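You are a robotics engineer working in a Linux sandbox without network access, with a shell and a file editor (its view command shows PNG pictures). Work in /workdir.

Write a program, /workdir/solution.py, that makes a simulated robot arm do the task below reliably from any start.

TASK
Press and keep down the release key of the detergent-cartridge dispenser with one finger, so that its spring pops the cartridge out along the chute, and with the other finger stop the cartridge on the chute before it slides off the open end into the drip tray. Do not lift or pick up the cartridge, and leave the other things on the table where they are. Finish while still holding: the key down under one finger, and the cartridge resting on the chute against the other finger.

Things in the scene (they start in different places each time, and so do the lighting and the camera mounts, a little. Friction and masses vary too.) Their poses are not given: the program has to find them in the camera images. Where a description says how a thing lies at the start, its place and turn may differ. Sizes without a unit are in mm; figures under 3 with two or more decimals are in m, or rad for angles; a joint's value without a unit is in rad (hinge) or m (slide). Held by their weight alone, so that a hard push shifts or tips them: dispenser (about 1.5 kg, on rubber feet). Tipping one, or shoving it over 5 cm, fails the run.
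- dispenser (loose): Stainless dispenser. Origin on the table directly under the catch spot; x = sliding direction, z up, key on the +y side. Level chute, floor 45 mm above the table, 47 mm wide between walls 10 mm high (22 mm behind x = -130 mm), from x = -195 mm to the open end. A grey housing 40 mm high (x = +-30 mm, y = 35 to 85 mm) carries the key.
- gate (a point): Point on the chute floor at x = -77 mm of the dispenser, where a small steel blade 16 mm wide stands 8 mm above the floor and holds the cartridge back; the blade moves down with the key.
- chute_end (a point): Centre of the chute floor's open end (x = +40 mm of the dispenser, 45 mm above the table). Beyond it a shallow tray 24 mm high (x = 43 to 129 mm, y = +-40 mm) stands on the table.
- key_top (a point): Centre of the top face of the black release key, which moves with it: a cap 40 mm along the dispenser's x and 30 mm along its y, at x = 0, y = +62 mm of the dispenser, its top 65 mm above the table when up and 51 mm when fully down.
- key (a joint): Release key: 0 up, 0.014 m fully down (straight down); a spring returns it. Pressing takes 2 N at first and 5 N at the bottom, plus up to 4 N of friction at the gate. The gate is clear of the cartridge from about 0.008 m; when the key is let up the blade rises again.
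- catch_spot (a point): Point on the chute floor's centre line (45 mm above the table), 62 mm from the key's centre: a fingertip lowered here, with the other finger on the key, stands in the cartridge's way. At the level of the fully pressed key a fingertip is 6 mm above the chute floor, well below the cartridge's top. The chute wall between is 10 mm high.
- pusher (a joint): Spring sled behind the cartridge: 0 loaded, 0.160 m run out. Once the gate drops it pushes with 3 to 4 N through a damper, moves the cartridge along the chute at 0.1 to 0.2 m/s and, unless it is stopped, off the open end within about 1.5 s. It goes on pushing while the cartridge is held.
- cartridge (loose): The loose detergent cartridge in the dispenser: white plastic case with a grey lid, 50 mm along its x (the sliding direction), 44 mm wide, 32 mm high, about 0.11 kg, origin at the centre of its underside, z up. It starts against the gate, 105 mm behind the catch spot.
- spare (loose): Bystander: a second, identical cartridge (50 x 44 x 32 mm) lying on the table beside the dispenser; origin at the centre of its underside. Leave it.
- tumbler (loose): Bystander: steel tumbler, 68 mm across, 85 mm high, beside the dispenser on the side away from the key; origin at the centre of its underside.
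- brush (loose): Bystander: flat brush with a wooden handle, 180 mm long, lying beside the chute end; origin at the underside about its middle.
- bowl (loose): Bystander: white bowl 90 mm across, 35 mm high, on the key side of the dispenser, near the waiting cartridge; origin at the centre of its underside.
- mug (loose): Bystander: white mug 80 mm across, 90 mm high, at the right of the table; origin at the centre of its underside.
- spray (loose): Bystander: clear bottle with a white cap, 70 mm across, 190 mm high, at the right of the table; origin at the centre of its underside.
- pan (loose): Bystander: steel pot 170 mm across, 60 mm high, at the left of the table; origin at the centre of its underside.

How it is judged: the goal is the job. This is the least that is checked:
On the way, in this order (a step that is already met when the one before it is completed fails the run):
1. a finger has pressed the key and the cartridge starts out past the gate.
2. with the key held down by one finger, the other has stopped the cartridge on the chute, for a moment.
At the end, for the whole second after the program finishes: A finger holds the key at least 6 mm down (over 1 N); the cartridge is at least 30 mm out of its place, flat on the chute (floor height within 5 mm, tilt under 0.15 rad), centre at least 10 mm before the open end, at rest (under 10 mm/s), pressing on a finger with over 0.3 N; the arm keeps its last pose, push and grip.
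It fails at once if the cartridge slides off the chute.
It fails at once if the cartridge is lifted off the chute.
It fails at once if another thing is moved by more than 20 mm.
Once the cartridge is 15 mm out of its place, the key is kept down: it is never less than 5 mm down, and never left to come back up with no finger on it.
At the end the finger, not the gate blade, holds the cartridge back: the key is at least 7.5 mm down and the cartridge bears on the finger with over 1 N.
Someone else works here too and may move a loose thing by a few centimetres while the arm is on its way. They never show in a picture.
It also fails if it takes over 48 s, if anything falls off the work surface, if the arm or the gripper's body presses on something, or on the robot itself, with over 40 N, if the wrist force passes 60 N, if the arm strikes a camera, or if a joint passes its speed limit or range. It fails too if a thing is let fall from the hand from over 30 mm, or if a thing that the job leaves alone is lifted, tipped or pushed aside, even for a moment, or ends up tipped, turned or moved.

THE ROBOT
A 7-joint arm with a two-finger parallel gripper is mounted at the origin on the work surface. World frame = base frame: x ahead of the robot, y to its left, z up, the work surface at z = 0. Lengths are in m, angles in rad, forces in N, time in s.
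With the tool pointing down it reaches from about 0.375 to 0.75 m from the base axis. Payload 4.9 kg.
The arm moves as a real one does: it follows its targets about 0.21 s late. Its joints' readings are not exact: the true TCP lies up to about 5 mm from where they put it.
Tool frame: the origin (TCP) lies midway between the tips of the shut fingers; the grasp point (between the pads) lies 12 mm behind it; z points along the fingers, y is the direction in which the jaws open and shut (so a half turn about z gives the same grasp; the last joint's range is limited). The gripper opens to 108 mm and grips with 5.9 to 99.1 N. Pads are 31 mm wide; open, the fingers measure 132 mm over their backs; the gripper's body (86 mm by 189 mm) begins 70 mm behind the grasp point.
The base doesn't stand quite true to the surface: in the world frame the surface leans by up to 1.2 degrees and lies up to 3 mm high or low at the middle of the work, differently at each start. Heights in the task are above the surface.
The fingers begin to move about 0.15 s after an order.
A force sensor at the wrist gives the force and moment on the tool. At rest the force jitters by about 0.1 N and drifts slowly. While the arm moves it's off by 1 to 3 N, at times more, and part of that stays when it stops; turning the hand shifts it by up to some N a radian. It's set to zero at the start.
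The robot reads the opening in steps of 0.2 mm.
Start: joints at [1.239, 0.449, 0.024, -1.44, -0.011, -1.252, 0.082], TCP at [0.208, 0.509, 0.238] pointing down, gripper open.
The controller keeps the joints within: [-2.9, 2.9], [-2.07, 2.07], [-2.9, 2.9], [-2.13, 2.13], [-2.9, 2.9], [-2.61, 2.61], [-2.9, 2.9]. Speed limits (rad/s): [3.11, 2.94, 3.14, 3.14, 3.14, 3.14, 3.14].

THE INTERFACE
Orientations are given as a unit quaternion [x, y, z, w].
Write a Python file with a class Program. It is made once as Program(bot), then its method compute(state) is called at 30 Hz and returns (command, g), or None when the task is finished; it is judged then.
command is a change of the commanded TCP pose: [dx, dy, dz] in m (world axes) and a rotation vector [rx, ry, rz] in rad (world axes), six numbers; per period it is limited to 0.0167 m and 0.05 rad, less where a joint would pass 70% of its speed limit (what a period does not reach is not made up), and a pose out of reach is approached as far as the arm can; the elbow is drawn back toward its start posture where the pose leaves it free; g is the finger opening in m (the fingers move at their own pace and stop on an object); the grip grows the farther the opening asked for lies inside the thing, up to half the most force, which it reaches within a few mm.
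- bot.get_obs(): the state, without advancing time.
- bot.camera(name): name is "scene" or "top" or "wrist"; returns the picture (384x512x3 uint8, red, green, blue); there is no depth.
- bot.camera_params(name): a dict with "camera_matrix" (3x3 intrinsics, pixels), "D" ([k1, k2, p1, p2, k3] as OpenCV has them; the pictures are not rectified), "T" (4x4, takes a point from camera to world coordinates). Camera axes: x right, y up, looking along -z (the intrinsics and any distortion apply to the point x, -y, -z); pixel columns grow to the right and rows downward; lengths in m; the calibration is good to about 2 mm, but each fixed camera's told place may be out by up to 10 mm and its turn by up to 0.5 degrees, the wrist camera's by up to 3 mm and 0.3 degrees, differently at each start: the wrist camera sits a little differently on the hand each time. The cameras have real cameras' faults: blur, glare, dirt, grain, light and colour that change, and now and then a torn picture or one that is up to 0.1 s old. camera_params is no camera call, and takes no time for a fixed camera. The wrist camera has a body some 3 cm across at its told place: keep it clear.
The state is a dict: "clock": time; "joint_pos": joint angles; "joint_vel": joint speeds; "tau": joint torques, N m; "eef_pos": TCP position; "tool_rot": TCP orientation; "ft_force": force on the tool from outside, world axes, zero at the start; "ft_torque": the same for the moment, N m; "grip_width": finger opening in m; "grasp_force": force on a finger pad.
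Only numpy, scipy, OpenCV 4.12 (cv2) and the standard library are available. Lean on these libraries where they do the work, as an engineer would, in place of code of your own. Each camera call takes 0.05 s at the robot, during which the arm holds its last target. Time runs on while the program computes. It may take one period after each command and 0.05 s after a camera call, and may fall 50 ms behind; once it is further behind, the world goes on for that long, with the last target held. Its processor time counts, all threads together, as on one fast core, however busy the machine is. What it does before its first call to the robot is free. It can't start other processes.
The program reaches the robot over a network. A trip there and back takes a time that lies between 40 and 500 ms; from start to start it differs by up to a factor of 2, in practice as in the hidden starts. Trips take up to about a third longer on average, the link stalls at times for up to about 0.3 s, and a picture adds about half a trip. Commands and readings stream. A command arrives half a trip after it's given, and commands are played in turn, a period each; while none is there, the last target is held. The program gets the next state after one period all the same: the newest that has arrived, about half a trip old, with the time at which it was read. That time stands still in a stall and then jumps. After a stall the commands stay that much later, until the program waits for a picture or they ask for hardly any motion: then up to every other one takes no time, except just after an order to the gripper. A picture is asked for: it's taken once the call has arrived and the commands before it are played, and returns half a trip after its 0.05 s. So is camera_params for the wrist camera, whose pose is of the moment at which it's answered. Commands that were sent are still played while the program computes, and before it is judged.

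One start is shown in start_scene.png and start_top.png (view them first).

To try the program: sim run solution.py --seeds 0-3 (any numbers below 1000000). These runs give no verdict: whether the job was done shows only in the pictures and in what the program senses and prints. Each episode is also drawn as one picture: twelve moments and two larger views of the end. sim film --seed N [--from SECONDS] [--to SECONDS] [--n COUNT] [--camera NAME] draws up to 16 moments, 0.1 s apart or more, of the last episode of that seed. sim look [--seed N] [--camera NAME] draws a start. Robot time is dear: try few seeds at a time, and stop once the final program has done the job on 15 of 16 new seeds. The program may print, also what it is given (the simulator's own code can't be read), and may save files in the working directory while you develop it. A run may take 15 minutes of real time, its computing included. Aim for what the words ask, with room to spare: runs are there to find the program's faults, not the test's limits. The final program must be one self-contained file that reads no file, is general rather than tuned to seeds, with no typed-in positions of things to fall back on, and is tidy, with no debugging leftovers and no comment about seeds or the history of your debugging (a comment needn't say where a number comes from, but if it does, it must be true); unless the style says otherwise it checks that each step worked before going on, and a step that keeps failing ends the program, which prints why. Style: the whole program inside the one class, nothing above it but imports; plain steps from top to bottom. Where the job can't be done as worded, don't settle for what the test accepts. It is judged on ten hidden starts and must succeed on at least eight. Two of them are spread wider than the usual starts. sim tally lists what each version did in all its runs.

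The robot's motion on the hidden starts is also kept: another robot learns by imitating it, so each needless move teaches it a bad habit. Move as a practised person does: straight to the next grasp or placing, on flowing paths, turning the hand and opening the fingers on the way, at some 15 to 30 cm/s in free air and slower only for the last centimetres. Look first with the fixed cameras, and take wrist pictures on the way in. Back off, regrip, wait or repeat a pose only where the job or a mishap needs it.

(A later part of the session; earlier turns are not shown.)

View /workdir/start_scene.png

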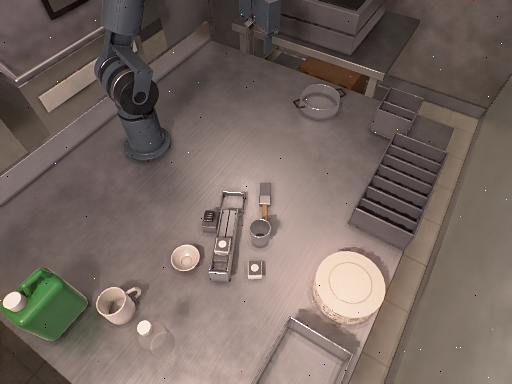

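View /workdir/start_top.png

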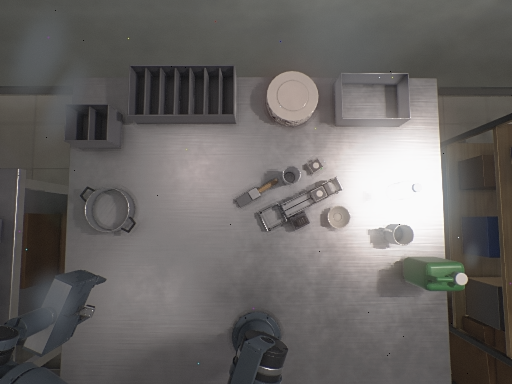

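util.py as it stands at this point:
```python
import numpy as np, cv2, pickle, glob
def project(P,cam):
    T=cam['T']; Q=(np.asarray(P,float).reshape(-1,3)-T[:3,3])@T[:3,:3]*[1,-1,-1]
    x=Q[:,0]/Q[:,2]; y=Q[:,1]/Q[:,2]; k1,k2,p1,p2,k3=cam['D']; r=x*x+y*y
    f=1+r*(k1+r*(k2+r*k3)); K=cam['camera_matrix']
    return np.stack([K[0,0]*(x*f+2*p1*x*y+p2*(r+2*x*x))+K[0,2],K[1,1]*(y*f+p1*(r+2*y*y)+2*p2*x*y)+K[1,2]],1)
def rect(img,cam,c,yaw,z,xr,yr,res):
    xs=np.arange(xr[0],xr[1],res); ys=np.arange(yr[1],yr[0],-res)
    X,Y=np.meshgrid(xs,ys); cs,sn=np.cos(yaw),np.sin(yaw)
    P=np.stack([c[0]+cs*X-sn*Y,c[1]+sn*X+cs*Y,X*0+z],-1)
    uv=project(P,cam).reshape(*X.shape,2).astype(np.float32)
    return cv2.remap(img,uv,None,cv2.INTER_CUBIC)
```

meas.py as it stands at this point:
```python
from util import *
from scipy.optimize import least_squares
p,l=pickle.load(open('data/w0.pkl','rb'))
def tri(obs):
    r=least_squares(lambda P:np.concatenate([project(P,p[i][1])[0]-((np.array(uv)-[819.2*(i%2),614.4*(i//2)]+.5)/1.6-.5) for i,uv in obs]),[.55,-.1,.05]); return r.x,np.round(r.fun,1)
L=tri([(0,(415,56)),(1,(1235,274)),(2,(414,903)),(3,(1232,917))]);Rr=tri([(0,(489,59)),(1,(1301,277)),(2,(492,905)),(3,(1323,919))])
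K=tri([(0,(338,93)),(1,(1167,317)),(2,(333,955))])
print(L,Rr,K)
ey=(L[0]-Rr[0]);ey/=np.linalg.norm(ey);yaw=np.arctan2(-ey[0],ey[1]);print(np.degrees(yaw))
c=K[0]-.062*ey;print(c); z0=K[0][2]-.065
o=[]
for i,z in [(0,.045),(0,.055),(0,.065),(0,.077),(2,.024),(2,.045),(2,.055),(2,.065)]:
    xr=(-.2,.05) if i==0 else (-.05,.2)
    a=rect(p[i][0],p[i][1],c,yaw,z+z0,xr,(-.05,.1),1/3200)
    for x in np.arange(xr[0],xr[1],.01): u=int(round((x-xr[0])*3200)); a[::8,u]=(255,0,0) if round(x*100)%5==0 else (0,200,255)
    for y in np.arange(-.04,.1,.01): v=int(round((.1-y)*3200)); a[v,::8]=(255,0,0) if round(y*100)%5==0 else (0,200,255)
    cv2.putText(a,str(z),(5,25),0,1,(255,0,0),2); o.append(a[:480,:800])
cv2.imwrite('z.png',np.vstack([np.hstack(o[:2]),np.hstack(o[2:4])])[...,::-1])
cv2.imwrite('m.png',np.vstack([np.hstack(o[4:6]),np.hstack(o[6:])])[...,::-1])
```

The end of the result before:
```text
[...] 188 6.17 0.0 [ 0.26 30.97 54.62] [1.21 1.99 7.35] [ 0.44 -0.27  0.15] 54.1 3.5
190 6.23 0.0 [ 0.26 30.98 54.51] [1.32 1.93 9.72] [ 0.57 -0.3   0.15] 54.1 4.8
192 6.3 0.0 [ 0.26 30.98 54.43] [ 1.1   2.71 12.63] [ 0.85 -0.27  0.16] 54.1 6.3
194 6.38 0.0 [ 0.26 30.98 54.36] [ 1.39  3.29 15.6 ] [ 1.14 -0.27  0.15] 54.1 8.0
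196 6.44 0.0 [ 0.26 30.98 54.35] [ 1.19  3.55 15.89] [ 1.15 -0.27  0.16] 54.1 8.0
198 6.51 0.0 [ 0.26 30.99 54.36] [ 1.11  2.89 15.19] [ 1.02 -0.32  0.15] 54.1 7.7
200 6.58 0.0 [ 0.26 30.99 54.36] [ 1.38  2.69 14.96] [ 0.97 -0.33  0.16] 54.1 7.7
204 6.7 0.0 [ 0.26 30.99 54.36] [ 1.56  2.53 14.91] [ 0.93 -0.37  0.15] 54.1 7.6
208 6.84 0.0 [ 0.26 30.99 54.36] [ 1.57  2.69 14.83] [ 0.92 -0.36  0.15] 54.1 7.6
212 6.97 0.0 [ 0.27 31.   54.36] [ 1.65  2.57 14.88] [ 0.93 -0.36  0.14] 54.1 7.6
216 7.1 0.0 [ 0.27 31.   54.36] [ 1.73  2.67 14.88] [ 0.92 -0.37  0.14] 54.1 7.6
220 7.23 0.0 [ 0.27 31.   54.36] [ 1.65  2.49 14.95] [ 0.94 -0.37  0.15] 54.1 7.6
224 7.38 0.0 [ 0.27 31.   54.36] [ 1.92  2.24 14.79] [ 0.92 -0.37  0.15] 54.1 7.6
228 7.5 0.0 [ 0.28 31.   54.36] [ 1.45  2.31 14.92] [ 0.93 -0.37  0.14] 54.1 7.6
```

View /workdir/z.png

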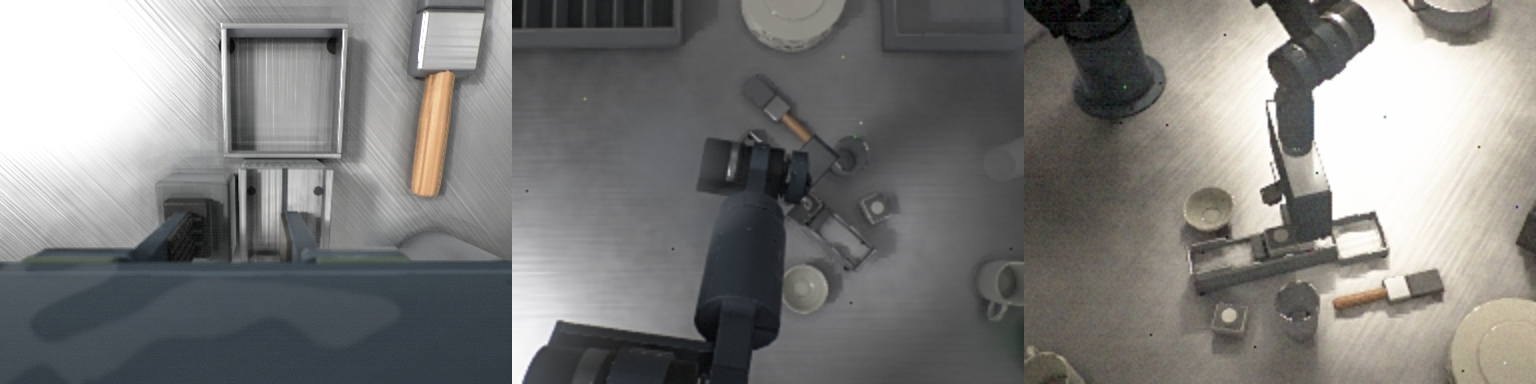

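```bash
cd /workdir; cat > solution.py <<'E'
import cv2
import numpy as np
from scipy.ndimage import map_coordinates, maximum_filter
from scipy.optimize import minimize
from scipy.spatial.transform import Rotation


class Program:
    """Press the dispenser's key with one finger and stop the cartridge with the other.

    The fingers are set as far apart as the key and the catch spot, so one straight
    descent does both jobs. Poses are [x, y, z, yaw], the tool always pointing down.
    """

    RATE = 30.0

    # The dispenser, in its own frame (m).
    KEY_Y = 0.062
    KEY_TOP = 0.065
    # Its straight outlines, in mm: x0, y0, x1, y1, height, weight.
    LINES = (
        (46, 38.5, 126, 38.5, 24, 1), (46, -38.5, 126, -38.5, 24, 1),          # tray sides
        (127.5, -36, 127.5, 36, 24, 1.5), (44.5, -36, 44.5, 36, 24, 1),        # tray ends
        (-70, 0, 36, 0, 45, 1.5), (40, -20, 40, 20, 45, 1),                    # groove, chute end
        (-126, 25.5, 38, 25.5, 55, 1), (-126, -25.5, 38, -25.5, 55, 1),        # low walls
        (-192, 25.5, -134, 25.5, 65, 1), (-192, -25.5, -134, -25.5, 65, 1),    # high walls
        (-16, 47, 16, 47, 65, 1), (-16, 77, 16, 77, 65, 1),                    # key sides
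        (-20, 51, -20, 73, 65, 1), (20, 51, 20, 73, 65, 1),                    # key ends
        (0, 54, 0, 70, 65, 1),                                                 # key stripes
        (-82, -16, -82, 16, 77, 1), (-128, -16, -128, 16, 77, 1),              # cartridge ends
    )
    # Its patches, in mm: x, y, height, radius, weight (positive if light, negative if dark).
    SPOTS = (
        (-105, 0, 77, 12.5, 12),                                               # disc on the lid
        (0, 62, 65, 18, -12),                                                  # key
        (25.5, 21.5, 45, 3, -4), (25.5, -21.5, 45, 3, -4),                     # screws
    )
    MODEL_RADIUS = 0.2

    # Looking.
    TABLE_CENTRE = (0.55, 0.0)      # the search covers what the arm can reach ahead of it
    TABLE_REACH = (0.26, 0.46)
    HAND_ROW = 244                  # the hand fills the wrist picture below this row
    MIN_FIXED_MATCH = 0.15
    MIN_WRIST_MATCH = 0.25
    LOOK_HEIGHT = 0.105             # the fingertips clear the cartridge and the tumbler here

    # Moving and pressing.
    OPENING = KEY_Y - 0.008         # less one fingertip's thickness
    SPEED = 0.28
    TURN_SPEED = 0.9
    MIN_RADIUS = 0.41
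    MAX_WRIST_TURN = 2.7
    PRESS_SPEED = 0.018
    PRESS_DEPTH = 0.0115            # the gate is clear at 8 mm, the hard stop is at 14 mm
    TOUCH_FORCE = 0.4
    MAX_FORCE = 18.0
    CATCH_FORCE = 1.3
    TRIES = 3

    def __init__(self, bot):
        self.bot = bot
        self.points, self.weights = self.sample_lines()
        self.steps = self.job()

    def compute(self, state):
        self.state = state
        try:
            return next(self.steps, None)
        except RuntimeError as why:
            print("Stopped:", why)
            return None

    # ------------------------------------------------------------------ the job

    def job(self):
        self.target = self.tool_pose()
        self.mount = np.linalg.inv(self.tool_frame()) @ self.bot.camera_params("wrist")["T"]

        # 1. Find the dispenser with the fixed cameras.
        dispenser = self.find_on_table()
        self.hand_turn = self.choose_hand_turn(dispenser)

        for _ in range(self.TRIES):
            # 2. Go over it, and measure it closely with the wrist camera.
            dispenser = yield from self.approach(dispenser)

            # 3. Come down until a finger touches the key.
            key_top = yield from self.touch_key(dispenser)
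            if key_top is not None:
                break
            print("The key was not where it was seen; looking again.")
        else:
            raise RuntimeError("the finger keeps missing the key")

        # 4. Press on, and hold until the cartridge rests against the other finger.
        yield from self.press_and_catch(dispenser, key_top)
        print("Done: the key is held down and the cartridge rests against the other finger.")

    def approach(self, dispenser):
        """Go to the look height over the dispenser; return its pose as seen from there."""
        for _ in range(self.TRIES + 1):
            yield from self.move(self.hand_pose(dispenser, self.LOOK_HEIGHT))
            yield from self.settle()
            seen = self.find_under_hand(dispenser)
            if seen is None:
                print("The wrist camera does not see the dispenser; looking again.")
                seen = self.find_under_hand(dispenser)
            if seen is None:
                dispenser = self.find_on_table()
                continue
            shift = np.linalg.norm(seen[:2] - dispenser[:2])
            dispenser = seen
            if shift < 0.025:
                return dispenser
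        raise RuntimeError("no steady view of the dispenser from the wrist camera")

    def touch_key(self, dispenser):
        """Descend onto the key; return the TCP height at first touch, or None on a miss."""
        goal = self.hand_pose(dispenser, self.KEY_TOP)
        self.rest_wrench = self.wrench()
        lined_up = goal + [0, 0, 0.008, 0]
        yield from self.move(lined_up, end_speed=self.PRESS_SPEED)

        # The readings lag, so the target is never put more than a press below a height
        # known to be free, nor as low as the chute's walls.
        lowest = goal[2] - 0.009
        free = self.tool_pose()[2]
        for _ in range(int(4 * self.RATE)):
            height = self.tool_pose()[2]
            if self.state["grasp_force"] > self.TOUCH_FORCE:
                return (free + height) / 2 if height < lined_up[2] + 0.002 else None
            if height < lowest + 0.001:
                break
            free = height
            yield self.sink_towards(max(free - self.PRESS_DEPTH, lowest))
        return None

    def press_and_catch(self, dispenser, key_top):
        """Push the key clear of the gate and wait for the cartridge's steady push."""
        for depth in (self.PRESS_DEPTH, self.PRESS_DEPTH + 0.001, self.PRESS_DEPTH + 0.002):
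            bottom = key_top - depth
            pushes = []
            for _ in range(int(2.5 * self.RATE)):
                if self.wrench()[2] - self.rest_wrench[2] > self.MAX_FORCE:
                    bottom = max(bottom, self.tool_pose()[2] + 0.0005)
                yield self.sink_towards(bottom)
                pushes.append(self.cartridge_push(dispenser))
                key_down = self.tool_pose()[2] < bottom + 0.0007
                if key_down and len(pushes) >= 8 and min(pushes[-8:]) > self.CATCH_FORCE:
                    return
        raise RuntimeError("the key is pressed, but no cartridge is felt on the other finger")

    # ------------------------------------------------------------------ sensing

    def tool_frame(self):
        frame = np.eye(4)
        frame[:3, :3] = Rotation.from_quat(self.state["tool_rot"]).as_matrix()
        frame[:3, 3] = self.state["eef_pos"]
        return frame

    def tool_pose(self):
        frame = self.tool_frame()
        return np.r_[frame[:3, 3], np.arctan2(frame[1, 0], frame[0, 0])]

    def wrench(self):
        return np.r_[self.state["ft_force"], self.state["ft_torque"]]

    def cartridge_push(self, dispenser):
        """Force along the chute on the catching finger; friction on the key cancels out."""
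        wrench = self.wrench() - self.rest_wrench
        along = wrench[0] * np.cos(dispenser[3]) + wrench[1] * np.sin(dispenser[3])
        return along / 2 + wrench[5] / self.KEY_Y

    # ------------------------------------------------------------------ moving

    @staticmethod
    def wrap(angle):
        return (angle + np.pi) % (2 * np.pi) - np.pi

    def choose_hand_turn(self, dispenser):
        """Either finger can take the key: pick the smaller turn that the wrist allows."""
        bearing = np.arctan2(dispenser[1], dispenser[0])

        def cost(half_turn):
            turn = self.wrap(dispenser[3] + half_turn - self.target[3])
            return abs(self.target[3] + turn - bearing) > self.MAX_WRIST_TURN, abs(turn)

        return min((0.0, np.pi), key=cost)

    def hand_pose(self, dispenser, height):
        """Tool pose with one finger over the key and the other over the catch spot."""
        x, y, z, yaw = dispenser
        turn = self.wrap(yaw + self.hand_turn - self.target[3])
        return np.array([x - np.sin(yaw) * self.KEY_Y / 2, y + np.cos(yaw) * self.KEY_Y / 2,
                         z + height, self.target[3] + turn])

    def command(self, pose):
        step, self.target = pose - self.target, pose
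        return np.r_[step[:3], 0.0, 0.0, step[3]], self.OPENING

    def sink_towards(self, height):
        step = self.PRESS_SPEED / self.RATE
        return self.command(self.target + [0, 0, np.clip(height - self.target[2], -step, step), 0])

    def move(self, goal, end_speed=0.0):
        """One smooth stroke that arrives from above, or leaves upward if the goal is higher."""
        start = self.target
        corner = goal.copy()
        if goal[2] > start[2]:
            corner[:] = start
        corner[2] = (start[2] + goal[2]) / 2 + abs(start[2] - goal[2]) / 4
        u = np.linspace(0, 1, 100)[:, None]
        path = (1 - u) ** 2 * start + 2 * u * (1 - u) * corner + u ** 2 * goal

        # Bow the path outward where it would pass too near the base.
        radius = np.linalg.norm(path[:, :2], axis=1, keepdims=True)
        bow = max(0.0, min(self.MIN_RADIUS, radius[0, 0], radius[-1, 0]) - radius.min())
        path[:, :2] *= 1 + bow * np.sin(np.pi * u) / radius

        # Run along it with a speed that ramps up, holds and ramps down.
        moves = np.diff(path, axis=0)
        times = np.maximum(np.linalg.norm(moves[:, :3], axis=1) / self.SPEED,
                           np.abs(moves[:, 3]) / self.TURN_SPEED)
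        progress = np.r_[0, np.cumsum(times)]
        ramp = min(0.55, 0.15 + np.sqrt(0.5 * progress[-1]))
        t = np.arange(0.5 / self.RATE, max(progress[-1], ramp) + ramp, 1 / self.RATE)
        speed = np.sin(np.pi / 2 * np.minimum(1, np.minimum(t, t[-1] + t[0] - t) / ramp)) ** 2
        speed *= progress[-1] / speed.sum()
        late = t > t[-1] / 2
        speed[late] = np.maximum(speed[late], end_speed / self.SPEED / self.RATE)
        for done in np.cumsum(speed) * progress[-1] / speed.sum():
            yield self.command(np.array([np.interp(done, progress, axis) for axis in path.T]))

    def settle(self):
        """Hold until the lagging arm has all but caught up."""
        for _ in range(int(self.RATE)):
            if np.linalg.norm(self.tool_pose()[:3] - self.target[:3]) < 0.008:
                return
            yield self.command(self.target)

    # ------------------------------------------------------------------ looking

    def find_on_table(self):
        """Search the whole work area, at every turn, in both fixed cameras."""
        cell = 0.004
        yaws = np.radians(np.arange(0, 360, 4))
        for _ in range(self.TRIES):
            views = [self.make_view(self.bot.camera(name), self.bot.camera_params(name),
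                                    self.TABLE_CENTRE, self.TABLE_REACH, cell)
                     for name in ("top", "scene")]
            scores = [self.search(view, yaws) for view in views]

            # The cameras' calibrations differ, so their peaks need only lie near each other.
            joint = sum(maximum_filter(score, (1, 5, 5)) for score in scores) + 0.3 * sum(scores)
            turn, row, col = np.unravel_index(joint.argmax(), joint.shape)
            start = self.grid_pose(views[0], yaws[turn], row, col)
            fits = [self.refine(view, start, free_height=False) for view in views]
            matches = np.array([max(match, 1e-3) for _, match in fits])
            if matches.mean() > self.MIN_FIXED_MATCH:
                return np.average([pose for pose, _ in fits], axis=0, weights=matches ** 2)
        raise RuntimeError("the fixed cameras do not show the dispenser")

    def find_under_hand(self, guess):
        """Measure the dispenser near the guess in a wrist picture; None if it is not there."""
        picture = self.bot.camera("wrist")
        self.state = self.bot.get_obs()
        camera = dict(self.wrist_camera, T=self.tool_frame() @ self.mount)
        view = self.make_view(picture[:self.HAND_ROW], camera, guess[:2], (0.066, 0.066), 0.0015)
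        yaws = guess[3] + np.radians(np.arange(-22, 23, 2))
        score = self.search(view, yaws)
        turn, row, col = np.unravel_index(score.argmax(), score.shape)
        pose, match = self.refine(view, self.grid_pose(view, yaws[turn], row, col), free_height=True)
        return pose if match > self.MIN_WRIST_MATCH else None

    def sample_lines(self):
        """Points along the outlines, and weights: positive along x, negative along y."""
        points, weights = [], []
        for x0, y0, x1, y1, height, weight in self.LINES:
            count = int(np.hypot(x1 - x0, y1 - y0) / 8) + 1
            points += list(np.linspace((x0, y0, height), (x1, y1, height), count))
            weights += [weight if y0 == y1 else -weight] * count
        return np.array(points), np.array(weights, float)

    def make_view(self, picture, camera, centre, reach, cell):
        """Project a picture onto level planes at the model's heights and extract features.

        Each plane gets a field of line directions (as cosine and sine of twice the angle,
        whatever the contrast), and each of the model's patches a light-or-dark map.
        """
        margin = int(self.MODEL_RADIUS / cell) + 1
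        half = (np.array(reach) / cell).astype(int) + margin
        origin = np.array(centre) - half * cell
        size = tuple(int(n) for n in 2 * half + 1)
        to_camera = np.diag([1, -1, -1]) @ camera["T"][:3, :3].T
        eye = camera["T"][:3, 3]
        grey = np.log(cv2.cvtColor(picture, cv2.COLOR_RGB2GRAY).astype(np.float32) + 30)

        def blur(image, sigma):
            return cv2.GaussianBlur(image, (0, 0), sigma)

        def mean(image, width):
            return cv2.blur(image, (2 * int(width / cell / 2) + 1,) * 2)

        planes, seen, lines = {}, {}, {}
        for height in np.unique(self.points[:, 2]):
            plane = np.array([[cell, 0, origin[0] - eye[0]], [0, cell, origin[1] - eye[1]],
                              [0, 0, height / 1000 - eye[2]]])
            cols, rows = cv2.initUndistortRectifyMap(
                camera["camera_matrix"], camera["D"], np.linalg.inv(to_camera @ plane),
                np.eye(3), size, cv2.CV_32FC1)
            image = cv2.remap(grey, cols, rows, cv2.INTER_LINEAR, borderMode=cv2.BORDER_REPLICATE)
            inside = (cols > 1) & (cols < grey.shape[1] - 2) & (rows > 1) & (rows < grey.shape[0] - 2)
            gx, gy = cv2.Scharr(image, -1, 1, 0) / 32, cv2.Scharr(image, -1, 0, 1) / 32
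            energy = gx * gx + gy * gy
            noise = max(4 * np.median(energy[::4, ::4][inside[::4, ::4]]), 0.03 ** 2)
            gain = inside / (energy + np.float32(noise))
            field = blur(cv2.merge([(gy * gy - gx * gx) * gain, -2 * gx * gy * gain]), 1.1)
            lines[height] = cv2.split(field - mean(field, 0.04))
            planes[height], seen[height] = image, inside.astype(np.float32)

        spots = []
        for _, _, height, radius, _ in self.SPOTS:
            image = planes[height]
            contrast = mean(image, 1.3 * radius / 1000) - mean(image, 3.2 * radius / 1000)
            spots.append(np.tanh(contrast / 0.2) * seen[height])
        return dict(lines=lines, spots=spots, seen=seen, origin=origin, cell=cell,
                    margin=margin, eye=eye)

    def search(self, view, yaws):
        """Score the model at every cell and every given turn: an array [turn, row, column]."""
        margin = view["margin"]
        rows, cols = np.array(view["spots"][0].shape) - 2 * margin
        places = np.r_[self.points[:, :2], np.array(self.SPOTS)[:, :2]] @ [1, 1j] / 1000
        weights = np.r_[self.weights, np.array(self.SPOTS)[:, 4]]
        scores = np.zeros((len(yaws), rows, cols), np.float32)
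        for score, yaw in zip(scores, yaws):
            along = {height: cv2.addWeighted(c, np.cos(2 * yaw), s, np.sin(2 * yaw), 0)
                     for height, (c, s) in view["lines"].items()}
            maps = [along[height] for height in self.points[:, 2]] + view["spots"]
            cells = np.round(places * np.exp(1j * yaw) / view["cell"]) + margin * (1 + 1j)
            for image, weight, row, col in zip(maps, weights, cells.imag.astype(int),
                                               cells.real.astype(int)):
                cv2.scaleAdd(image[row:row + rows, col:col + cols], weight, score, score)
        return scores

    @staticmethod
    def grid_pose(view, yaw, row, col):
        return np.r_[view["origin"] + (np.array([col, row]) + view["margin"]) * view["cell"], 0, yaw]

    def refine(self, view, pose, free_height):
        """Polish a pose; return it with its match, the mean score of the parts in view."""
        spots = np.array(self.SPOTS)
        points = np.r_[self.points, spots[:, :3]]
        weights = np.r_[self.weights, spots[:, 4]]
        count = len(self.points)
        heights = list(view["lines"])
        level = np.searchsorted(heights, points[:, 2])
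        cosines, sines = (np.array([view["lines"][h][k] for h in heights]) for k in (0, 1))
        patches = np.array(view["spots"])
        eye = view["eye"]
        nadir, drop = eye[0] + 1j * eye[1], eye[2] - points[:, 2] / 1000

        def cells(pose):
            place = pose[0] + 1j * pose[1] + points[:, :2] @ [1, 1j] / 1000 * np.exp(1j * pose[3])
            place = nadir + (place - nadir) * drop / (drop - pose[2])
            place = (place - view["origin"] @ [1, 1j]) / view["cell"]
            return np.array([level, place.imag, place.real])

        def score(pose):
            at = cells(pose)
            at[0, count:] = np.arange(len(spots))
            along = (np.cos(2 * pose[3]) * map_coordinates(cosines, at[:, :count], order=1)
                     + np.sin(2 * pose[3]) * map_coordinates(sines, at[:, :count], order=1))
            return weights @ np.r_[along, map_coordinates(patches, at[:, count:], order=1)]

        axes = np.diag([view["cell"], view["cell"], 0.004, 0.02])
        axes = axes if free_height else axes[[0, 1, 3]]
        best = minimize(lambda v: -score(pose + v @ axes), np.zeros(len(axes)), method="Nelder-Mead",
                        options=dict(initial_simplex=np.eye(len(axes) + 1, len(axes), -1),
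                                     xatol=0.05, fatol=0.05, maxfev=150))
        pose = pose + best.x @ axes
        in_view = map_coordinates(np.array([view["seen"][h] for h in heights]), cells(pose), order=0)
        return pose, -best.fun / max(np.abs(weights) @ in_view, 0.4 * np.abs(weights).sum())
E
sed -i 's|        self.mount = np.linalg.inv(self.tool_frame()) @ self.bot.camera_params("wrist")\["T"\]|        self.wrist_camera = self.bot.camera_params("wrist")\n        self.mount = np.linalg.inv(self.tool_frame()) @ self.wrist_camera["T"]|' solution.py
cat > off.py <<'E'
from util import *
import time
from solution import Program
cv2.setNumThreads(1)
np.set_printoptions(precision=4,suppress=True,linewidth=160)
P=Program(None)
def draw(img,cam,pose,s=1):
    im=cv2.resize(img,None,fx=s,fy=s,interpolation=cv2.INTER_CUBIC); c,sn=np.cos(pose[3]),np.sin(pose[3])
    Q=np.r_[P.points,np.array(P.SPOTS)[:,:3]]/1e3@np.array([[c,sn,0],[-sn,c,0],[0,0,1]])+pose[:3]
    for u in project(Q,cam): cv2.circle(im,tuple(int(v) for v in np.round((u+.5)*s-.5)),1,(255,0,0),-1)
    return im
def fixed(img,cam):
    t=time.process_time(); v=P.make_view(img,cam,P.TABLE_CENTRE,P.TABLE_REACH,.004); t1=time.process_time()
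    yaws=np.radians(np.arange(0,360,4)); s=P.search(v,yaws); t2=time.process_time()
    k,r,c=np.unravel_index(s.argmax(),s.shape); pose,m=P.refine(v,P.grid_pose(v,yaws[k],r,c),False); t3=time.process_time()
    b=s.max(); s[np.arange(k-3,k+4)%90,max(r-8,0):r+9,max(c-8,0):c+9]=0
    print(pose,'match %.2f best %.1f second %.1f'%(m,b,s.max()),'t %.3f %.3f %.3f'%(t1-t,t2-t1,t3-t2)); return pose
def wrist(img,cam,g):
    t=time.process_time(); v=P.make_view(img[:P.HAND_ROW],cam,g[:2],(.066,.066),.0015); t1=time.process_time()
    yaws=g[3]+np.radians(np.arange(-22,23,2)); s=P.search(v,yaws); t2=time.process_time()
    k,r,c=np.unravel_index(s.argmax(),s.shape); pose,m=P.refine(v,P.grid_pose(v,yaws[k],r,c),True); t3=time.process_time()
    b=s.max(); s[:,max(r-6,0):r+7,max(c-6,0):c+7]=0
    print(pose,'match %.2f best %.1f second %.1f'%(m,b,s.max()),'t %.3f %.3f %.3f'%(t1-t,t2-t1,t3-t2)); return pose
if __name__=='__main__':
    for f in sorted(glob.glob('data/p_*')):
        d=pickle.load(open(f,'rb'))
        for n in ('top','scene'): fixed(*d[n])
    for i in range(1,7): fixed(cv2.imread(f'pics/look_{i}.png')[...,::-1].copy(),d['scene'][1])
    p,l=pickle.load(open('data/w0.pkl','rb'))
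    o=[draw(a,b,wrist(a,b,np.array([.57,-.11,0,.7])),1.6) for a,b,_ in p]
    cv2.imwrite('z.png',np.vstack([np.hstack(o[:2]),np.hstack(o[2:])])[...,::-1])
E
python3 off.py
```

View /workdir/z.png

```text
[0.503  0.2383 0.     2.3034] match 0.27 best 52.9 second 30.6 t 0.032 0.241 0.016
[0.515  0.2227 0.     2.2996] match 0.24 best 49.0 second 28.6 t 0.026 0.189 0.013
[ 0.5481 -0.1211  0.      0.8144] match 0.28 best 54.4 second 27.2 t 0.021 0.197 0.010
[ 0.5324 -0.1142  0.      0.8287] match 0.31 best 58.2 second 35.7 t 0.021 0.191 0.011
[ 0.5321 -0.1175  0.      0.814 ] match 0.31 best 58.0 second 34.2 t 0.026 0.223 0.015
[0.5031 0.2224 0.     2.313 ] match 0.24 best 46.7 second 27.0 t 0.023 0.200 0.012
[ 0.6134 -0.0335  0.      0.9608] match 0.28 best 53.5 second 33.4 t 0.026 0.191 0.014
[ 0.5793 -0.0479  0.      1.7309] match 0.26 best 49.3 second 38.7 t 0.021 0.189 0.010
[ 0.6077 -0.0591  0.      0.914 ] match 0.25 best 49.1 second 32.8 t 0.027 0.210 0.014
[0.5194 0.0339 0.     4.3357] match 0.18 best 41.1 second 39.7 t 0.024 0.236 0.014
[ 0.5452 -0.1282  0.0071  0.8277] match 0.54 best 79.3 second 52.1 t 0.040 0.033 0.014
[ 0.5459 -0.1266  0.003   0.8232] match 0.50 best 63.9 second 39.4 t 0.029 0.031 0.012
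[ 0.5456 -0.1272 -0.0022  0.8288] match 0.47 best 57.9 second 37.0 t 0.033 0.034 0.016
[ 0.5449 -0.1263  0.0002  0.8193] match 0.48 best 53.2 second 31.2 t 0.039 0.040 0.016
```

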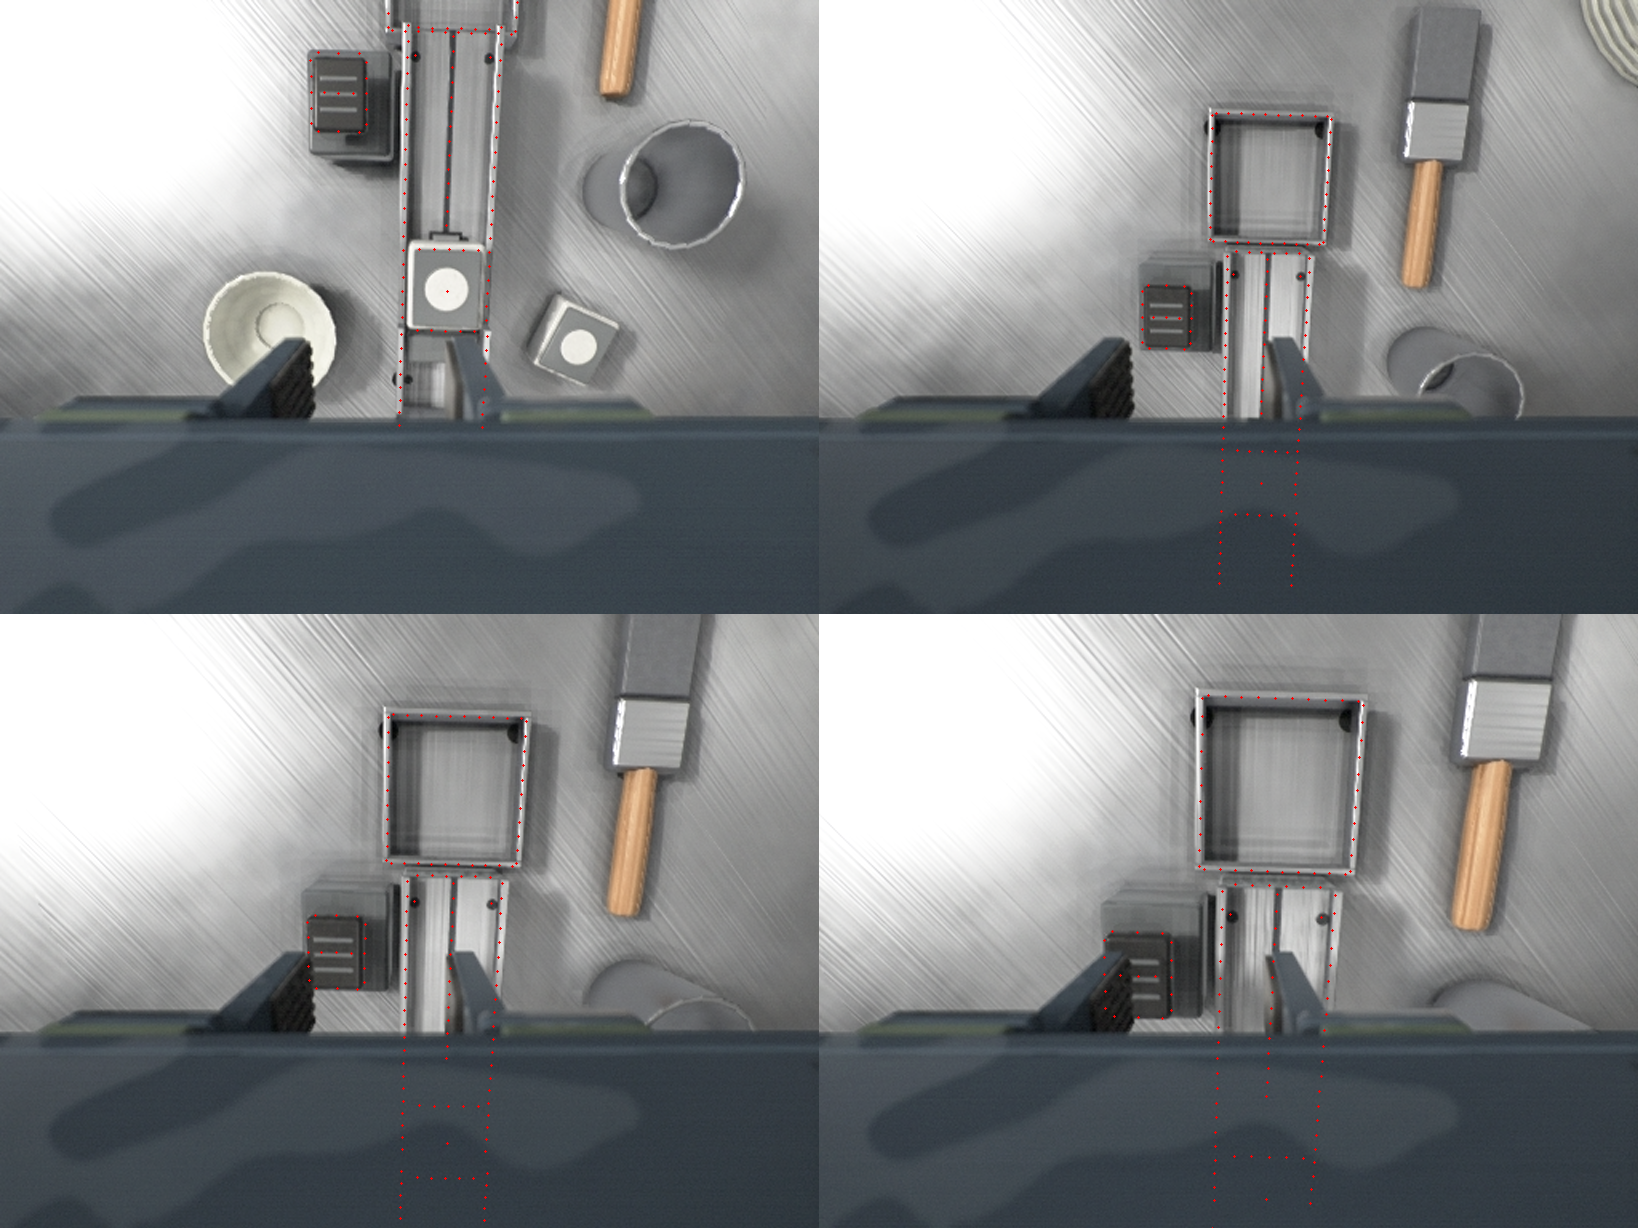

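```bash
cd /workdir; cat > devtail.py <<'E'

import pickle, time
Base=Program
class Spy:
    def __init__(s,b): s.b=b; s.pics=[]
    def camera(s,n):
        i=s.b.camera(n); s.pics.append((n,i,s.b.camera_params(n) if n!='wrist' else None,s.b.get_obs())); return i
    def camera_params(s,n): return s.b.camera_params(n)
    def get_obs(s): return s.b.get_obs()
class Program(Base):
    def __init__(s,bot):
        np.set_printoptions(precision=4,suppress=True,linewidth=160)
        super().__init__(Spy(bot)); s.log=[]; s.fits=[]; s.name='/workdir/data/r_%.3f.pkl'%time.time(); print(s.name)
    def refine(s,v,p,free_height):
        r=super().refine(v,p,free_height); s.fits.append(r); print('t %.2f fit'%s.state['clock'],r[0],'%.2f'%r[1], (s.tool_pose()-s.target)*1e3 if free_height else ''); return r
    def press_and_catch(s,d,k):
        s.d=d; s.k=k; print('t %.2f touch - seen %.1f mm'%(s.state['clock'],(k-d[2]-.065)*1e3))
        yield from super().press_and_catch(d,k)
        print('t %.2f depth %.1f push %.2f pad %.2f'%(s.state['clock'],(k-s.tool_pose()[2])*1e3,s.cartridge_push(d),s.state['grasp_force']),s.wrench()-s.rest_wrench)
    def compute(s,st):
        r=super().compute(st); s.log.append((st,s.target.copy()))
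        if r is None:
            for n in ('wrist','scene'): s.bot.camera(n)
            pickle.dump(dict(pics=s.bot.pics,log=s.log,fits=s.fits,mount=s.mount,wc=s.wrist_camera,d=getattr(s,'d',None),k=getattr(s,'k',None),rest=getattr(s,'rest_wrench',None)),open(s.name,'wb'))
        return r
E
cat solution.py devtail.py > dev.py; sim run dev.py --seeds 1-5
cat > show.py <<'E'
from off import *
import sys
from scipy.spatial.transform import Rotation as R
def wc(d,st):
    F=np.eye(4);F[:3,:3]=R.from_quat(st['tool_rot']).as_matrix();F[:3,3]=st['eef_pos'];return dict(d['wc'],T=F@d['mount'])
if __name__=='__main__':
  o=[]
  for f in sorted(glob.glob('data/r_*'))[-int(sys.argv[1]):]:
    d=pickle.load(open(f,'rb')); p=d['pics']; pose=d['d'] if d['d'] is not None else d['fits'][-1][0]
    def crop(x,pose,dr=True):
        u=project(pose[:3]+[-.05*np.cos(pose[3]),-.05*np.sin(pose[3]),.05],x[2])[0]
        return cv2.getRectSubPix(draw(x[1],x[2],pose,2) if dr else cv2.resize(x[1],None,fx=2,fy=2),(264,264),tuple(u*2))
    o.append(np.hstack([crop(p[0],d['fits'][0][0]),crop(p[1],d['fits'][1][0]),draw(p[-3][1],wc(d,p[-3][3]),pose)[:264,80:430],draw(p[-2][1],wc(d,p[-2][3]),pose)[:264,80:430],crop(p[-1],pose,False)]))
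    cv2.putText(o[-1],f[-11:-4],(3,15),0,.5,(255,255,0),1)
  cv2.imwrite('z.png',np.vstack(o)[...,::-1])
E
python3 show.py 5
```

View /workdir/z.png

```text
seed 1: ran (7.77 s, 0.47 s of it while the program computed)
  peaks (forces smoothed over 0.04 s; joint_speed as a share of its limit): {'wrist_N': 7.19, 'joint_speed': 0.41}
  printed:
    /workdir/data/r_1799215175.476.pkl
    t 0.00 fit [0.503  0.2382 0.     2.3051] 0.27 
    t 0.00 fit [0.5147 0.2228 0.     2.2938] 0.24 
    t 3.52 fit [ 0.5147  0.2217 -0.0032  2.3045] 0.43 [ 0.284   0.2817  1.6936 -0.3649]
    t 4.94 touch - seen 5.8 mm
    t 5.94 depth 11.3 push 3.05 pad 3.34 [ 0.1597  0.7335  7.3687  0.1655 -0.0433  0.1756]
    Done: the key is held down and the cartridge rests against the other finger.
seed 2: ran (8.52 s, 0.51 s of it while the program computed)
  peaks (forces smoothed over 0.04 s; joint_speed as a share of its limit): {'wrist_N': 7.68, 'joint_speed': 0.18}
  printed:
    /workdir/data/r_1799215175.713.pkl
    t 0.00 fit [ 0.644  -0.0559  0.      0.9383] 0.25 
    t 0.00 fit [ 0.6304 -0.0501  0.      0.9576] 0.29 
    t 4.40 fit [ 0.6387 -0.0635 -0.0067  0.9348] 0.41 [0.4897 1.102  2.1607 1.4719]
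    t 5.70 touch - seen 8.2 mm
    t 6.72 depth 11.9 push 2.83 pad 3.50 [ 0.7536  2.4324  6.8946  0.6028 -0.2455  0.1012]
    Done: the key is held down and the cartridge rests against the other finger.
seed 3: ran (9.06 s, 0.51 s of it while the program computed)
  peaks (forces smoothed over 0.04 s; joint_speed as a share of its limit): {'wrist_N': 7.67, 'joint_speed': 0.28}
  printed:
    /workdir/data/r_1799215175.641.pkl
    t 0.00 fit [ 0.6003 -0.0761  0.      1.7181] 0.31 
    t 0.00 fit [ 0.597  -0.0697  0.      1.7359] 0.25 
    t 4.62 fit [ 0.6032 -0.0724 -0.0048  1.7239] 0.50 [0.644  0.9228 1.7825 1.1175]
    t 6.14 touch - seen 3.8 mm
    t 7.17 depth 11.5 push 2.88 pad 3.45 [ 0.408   1.213   7.0848  0.1887 -0.1772  0.1434]
    Done: the key is held down and the cartridge rests against the other finger.
seed 4: ran (8.92 s, 0.44 s of it while the program computed)
  peaks (forces smoothed over 0.04 s; joint_speed as a share of its limit): {'wrist_N': 7.33, 'joint_speed': 0.19}
  printed:
    /workdir/data/r_1799215175.849.pkl
    t 0.00 fit [ 0.5931 -0.0418  0.      0.9636] 0.24 
    t 0.00 fit [ 0.5941 -0.0373  0.      0.9224] 0.25 
    t 4.63 fit [ 0.6109 -0.0457 -0.0023  0.9339] 0.50 [0.0265 0.3073 0.0101 0.5756]
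    t 6.03 touch - seen 6.9 mm
    t 7.06 depth 12.0 push 2.86 pad 3.48 [ 0.5535  1.159   7.2396  0.2226 -0.0261  0.1384]
    Done: the key is held down and the cartridge rests against the other finger.
seed 5: ran (7.98 s, 0.43 s of it while the program computed)
  peaks (forces smoothed over 0.04 s; joint_speed as a share of its limit): {'wrist_N': 7.84, 'joint_speed': 0.19}
  printed:
    /workdir/data/r_1799215188.778.pkl
    t 0.00 fit [0.5865 0.1639 0.     1.2558] 0.27 
    t 0.00 fit [0.5888 0.1584 0.     1.2569] 0.20 
    t 3.68 fit [ 0.594   0.1653 -0.0025  1.2485] 0.42 [-0.4118  1.214   2.2056  0.9066]
    t 5.08 touch - seen 7.3 mm
    t 6.14 depth 11.5 push 3.41 pad 3.53 [ 0.8335  2.1473  7.0673  0.4794 -0.129   0.1402]
    Done: the key is held down and the cartridge rests against the other finger.
seed 1 drawn, picture: /workdir/pics/film_10_1.png
seed 2 drawn, picture: /workdir/pics/film_10_2.png
seed 3 drawn, picture: /workdir/pics/film_10_3.png
seed 4 drawn, picture: /workdir/pics/film_10_4.png
seed 5 drawn, picture: /workdir/pics/film_10_5.png
5 run
```

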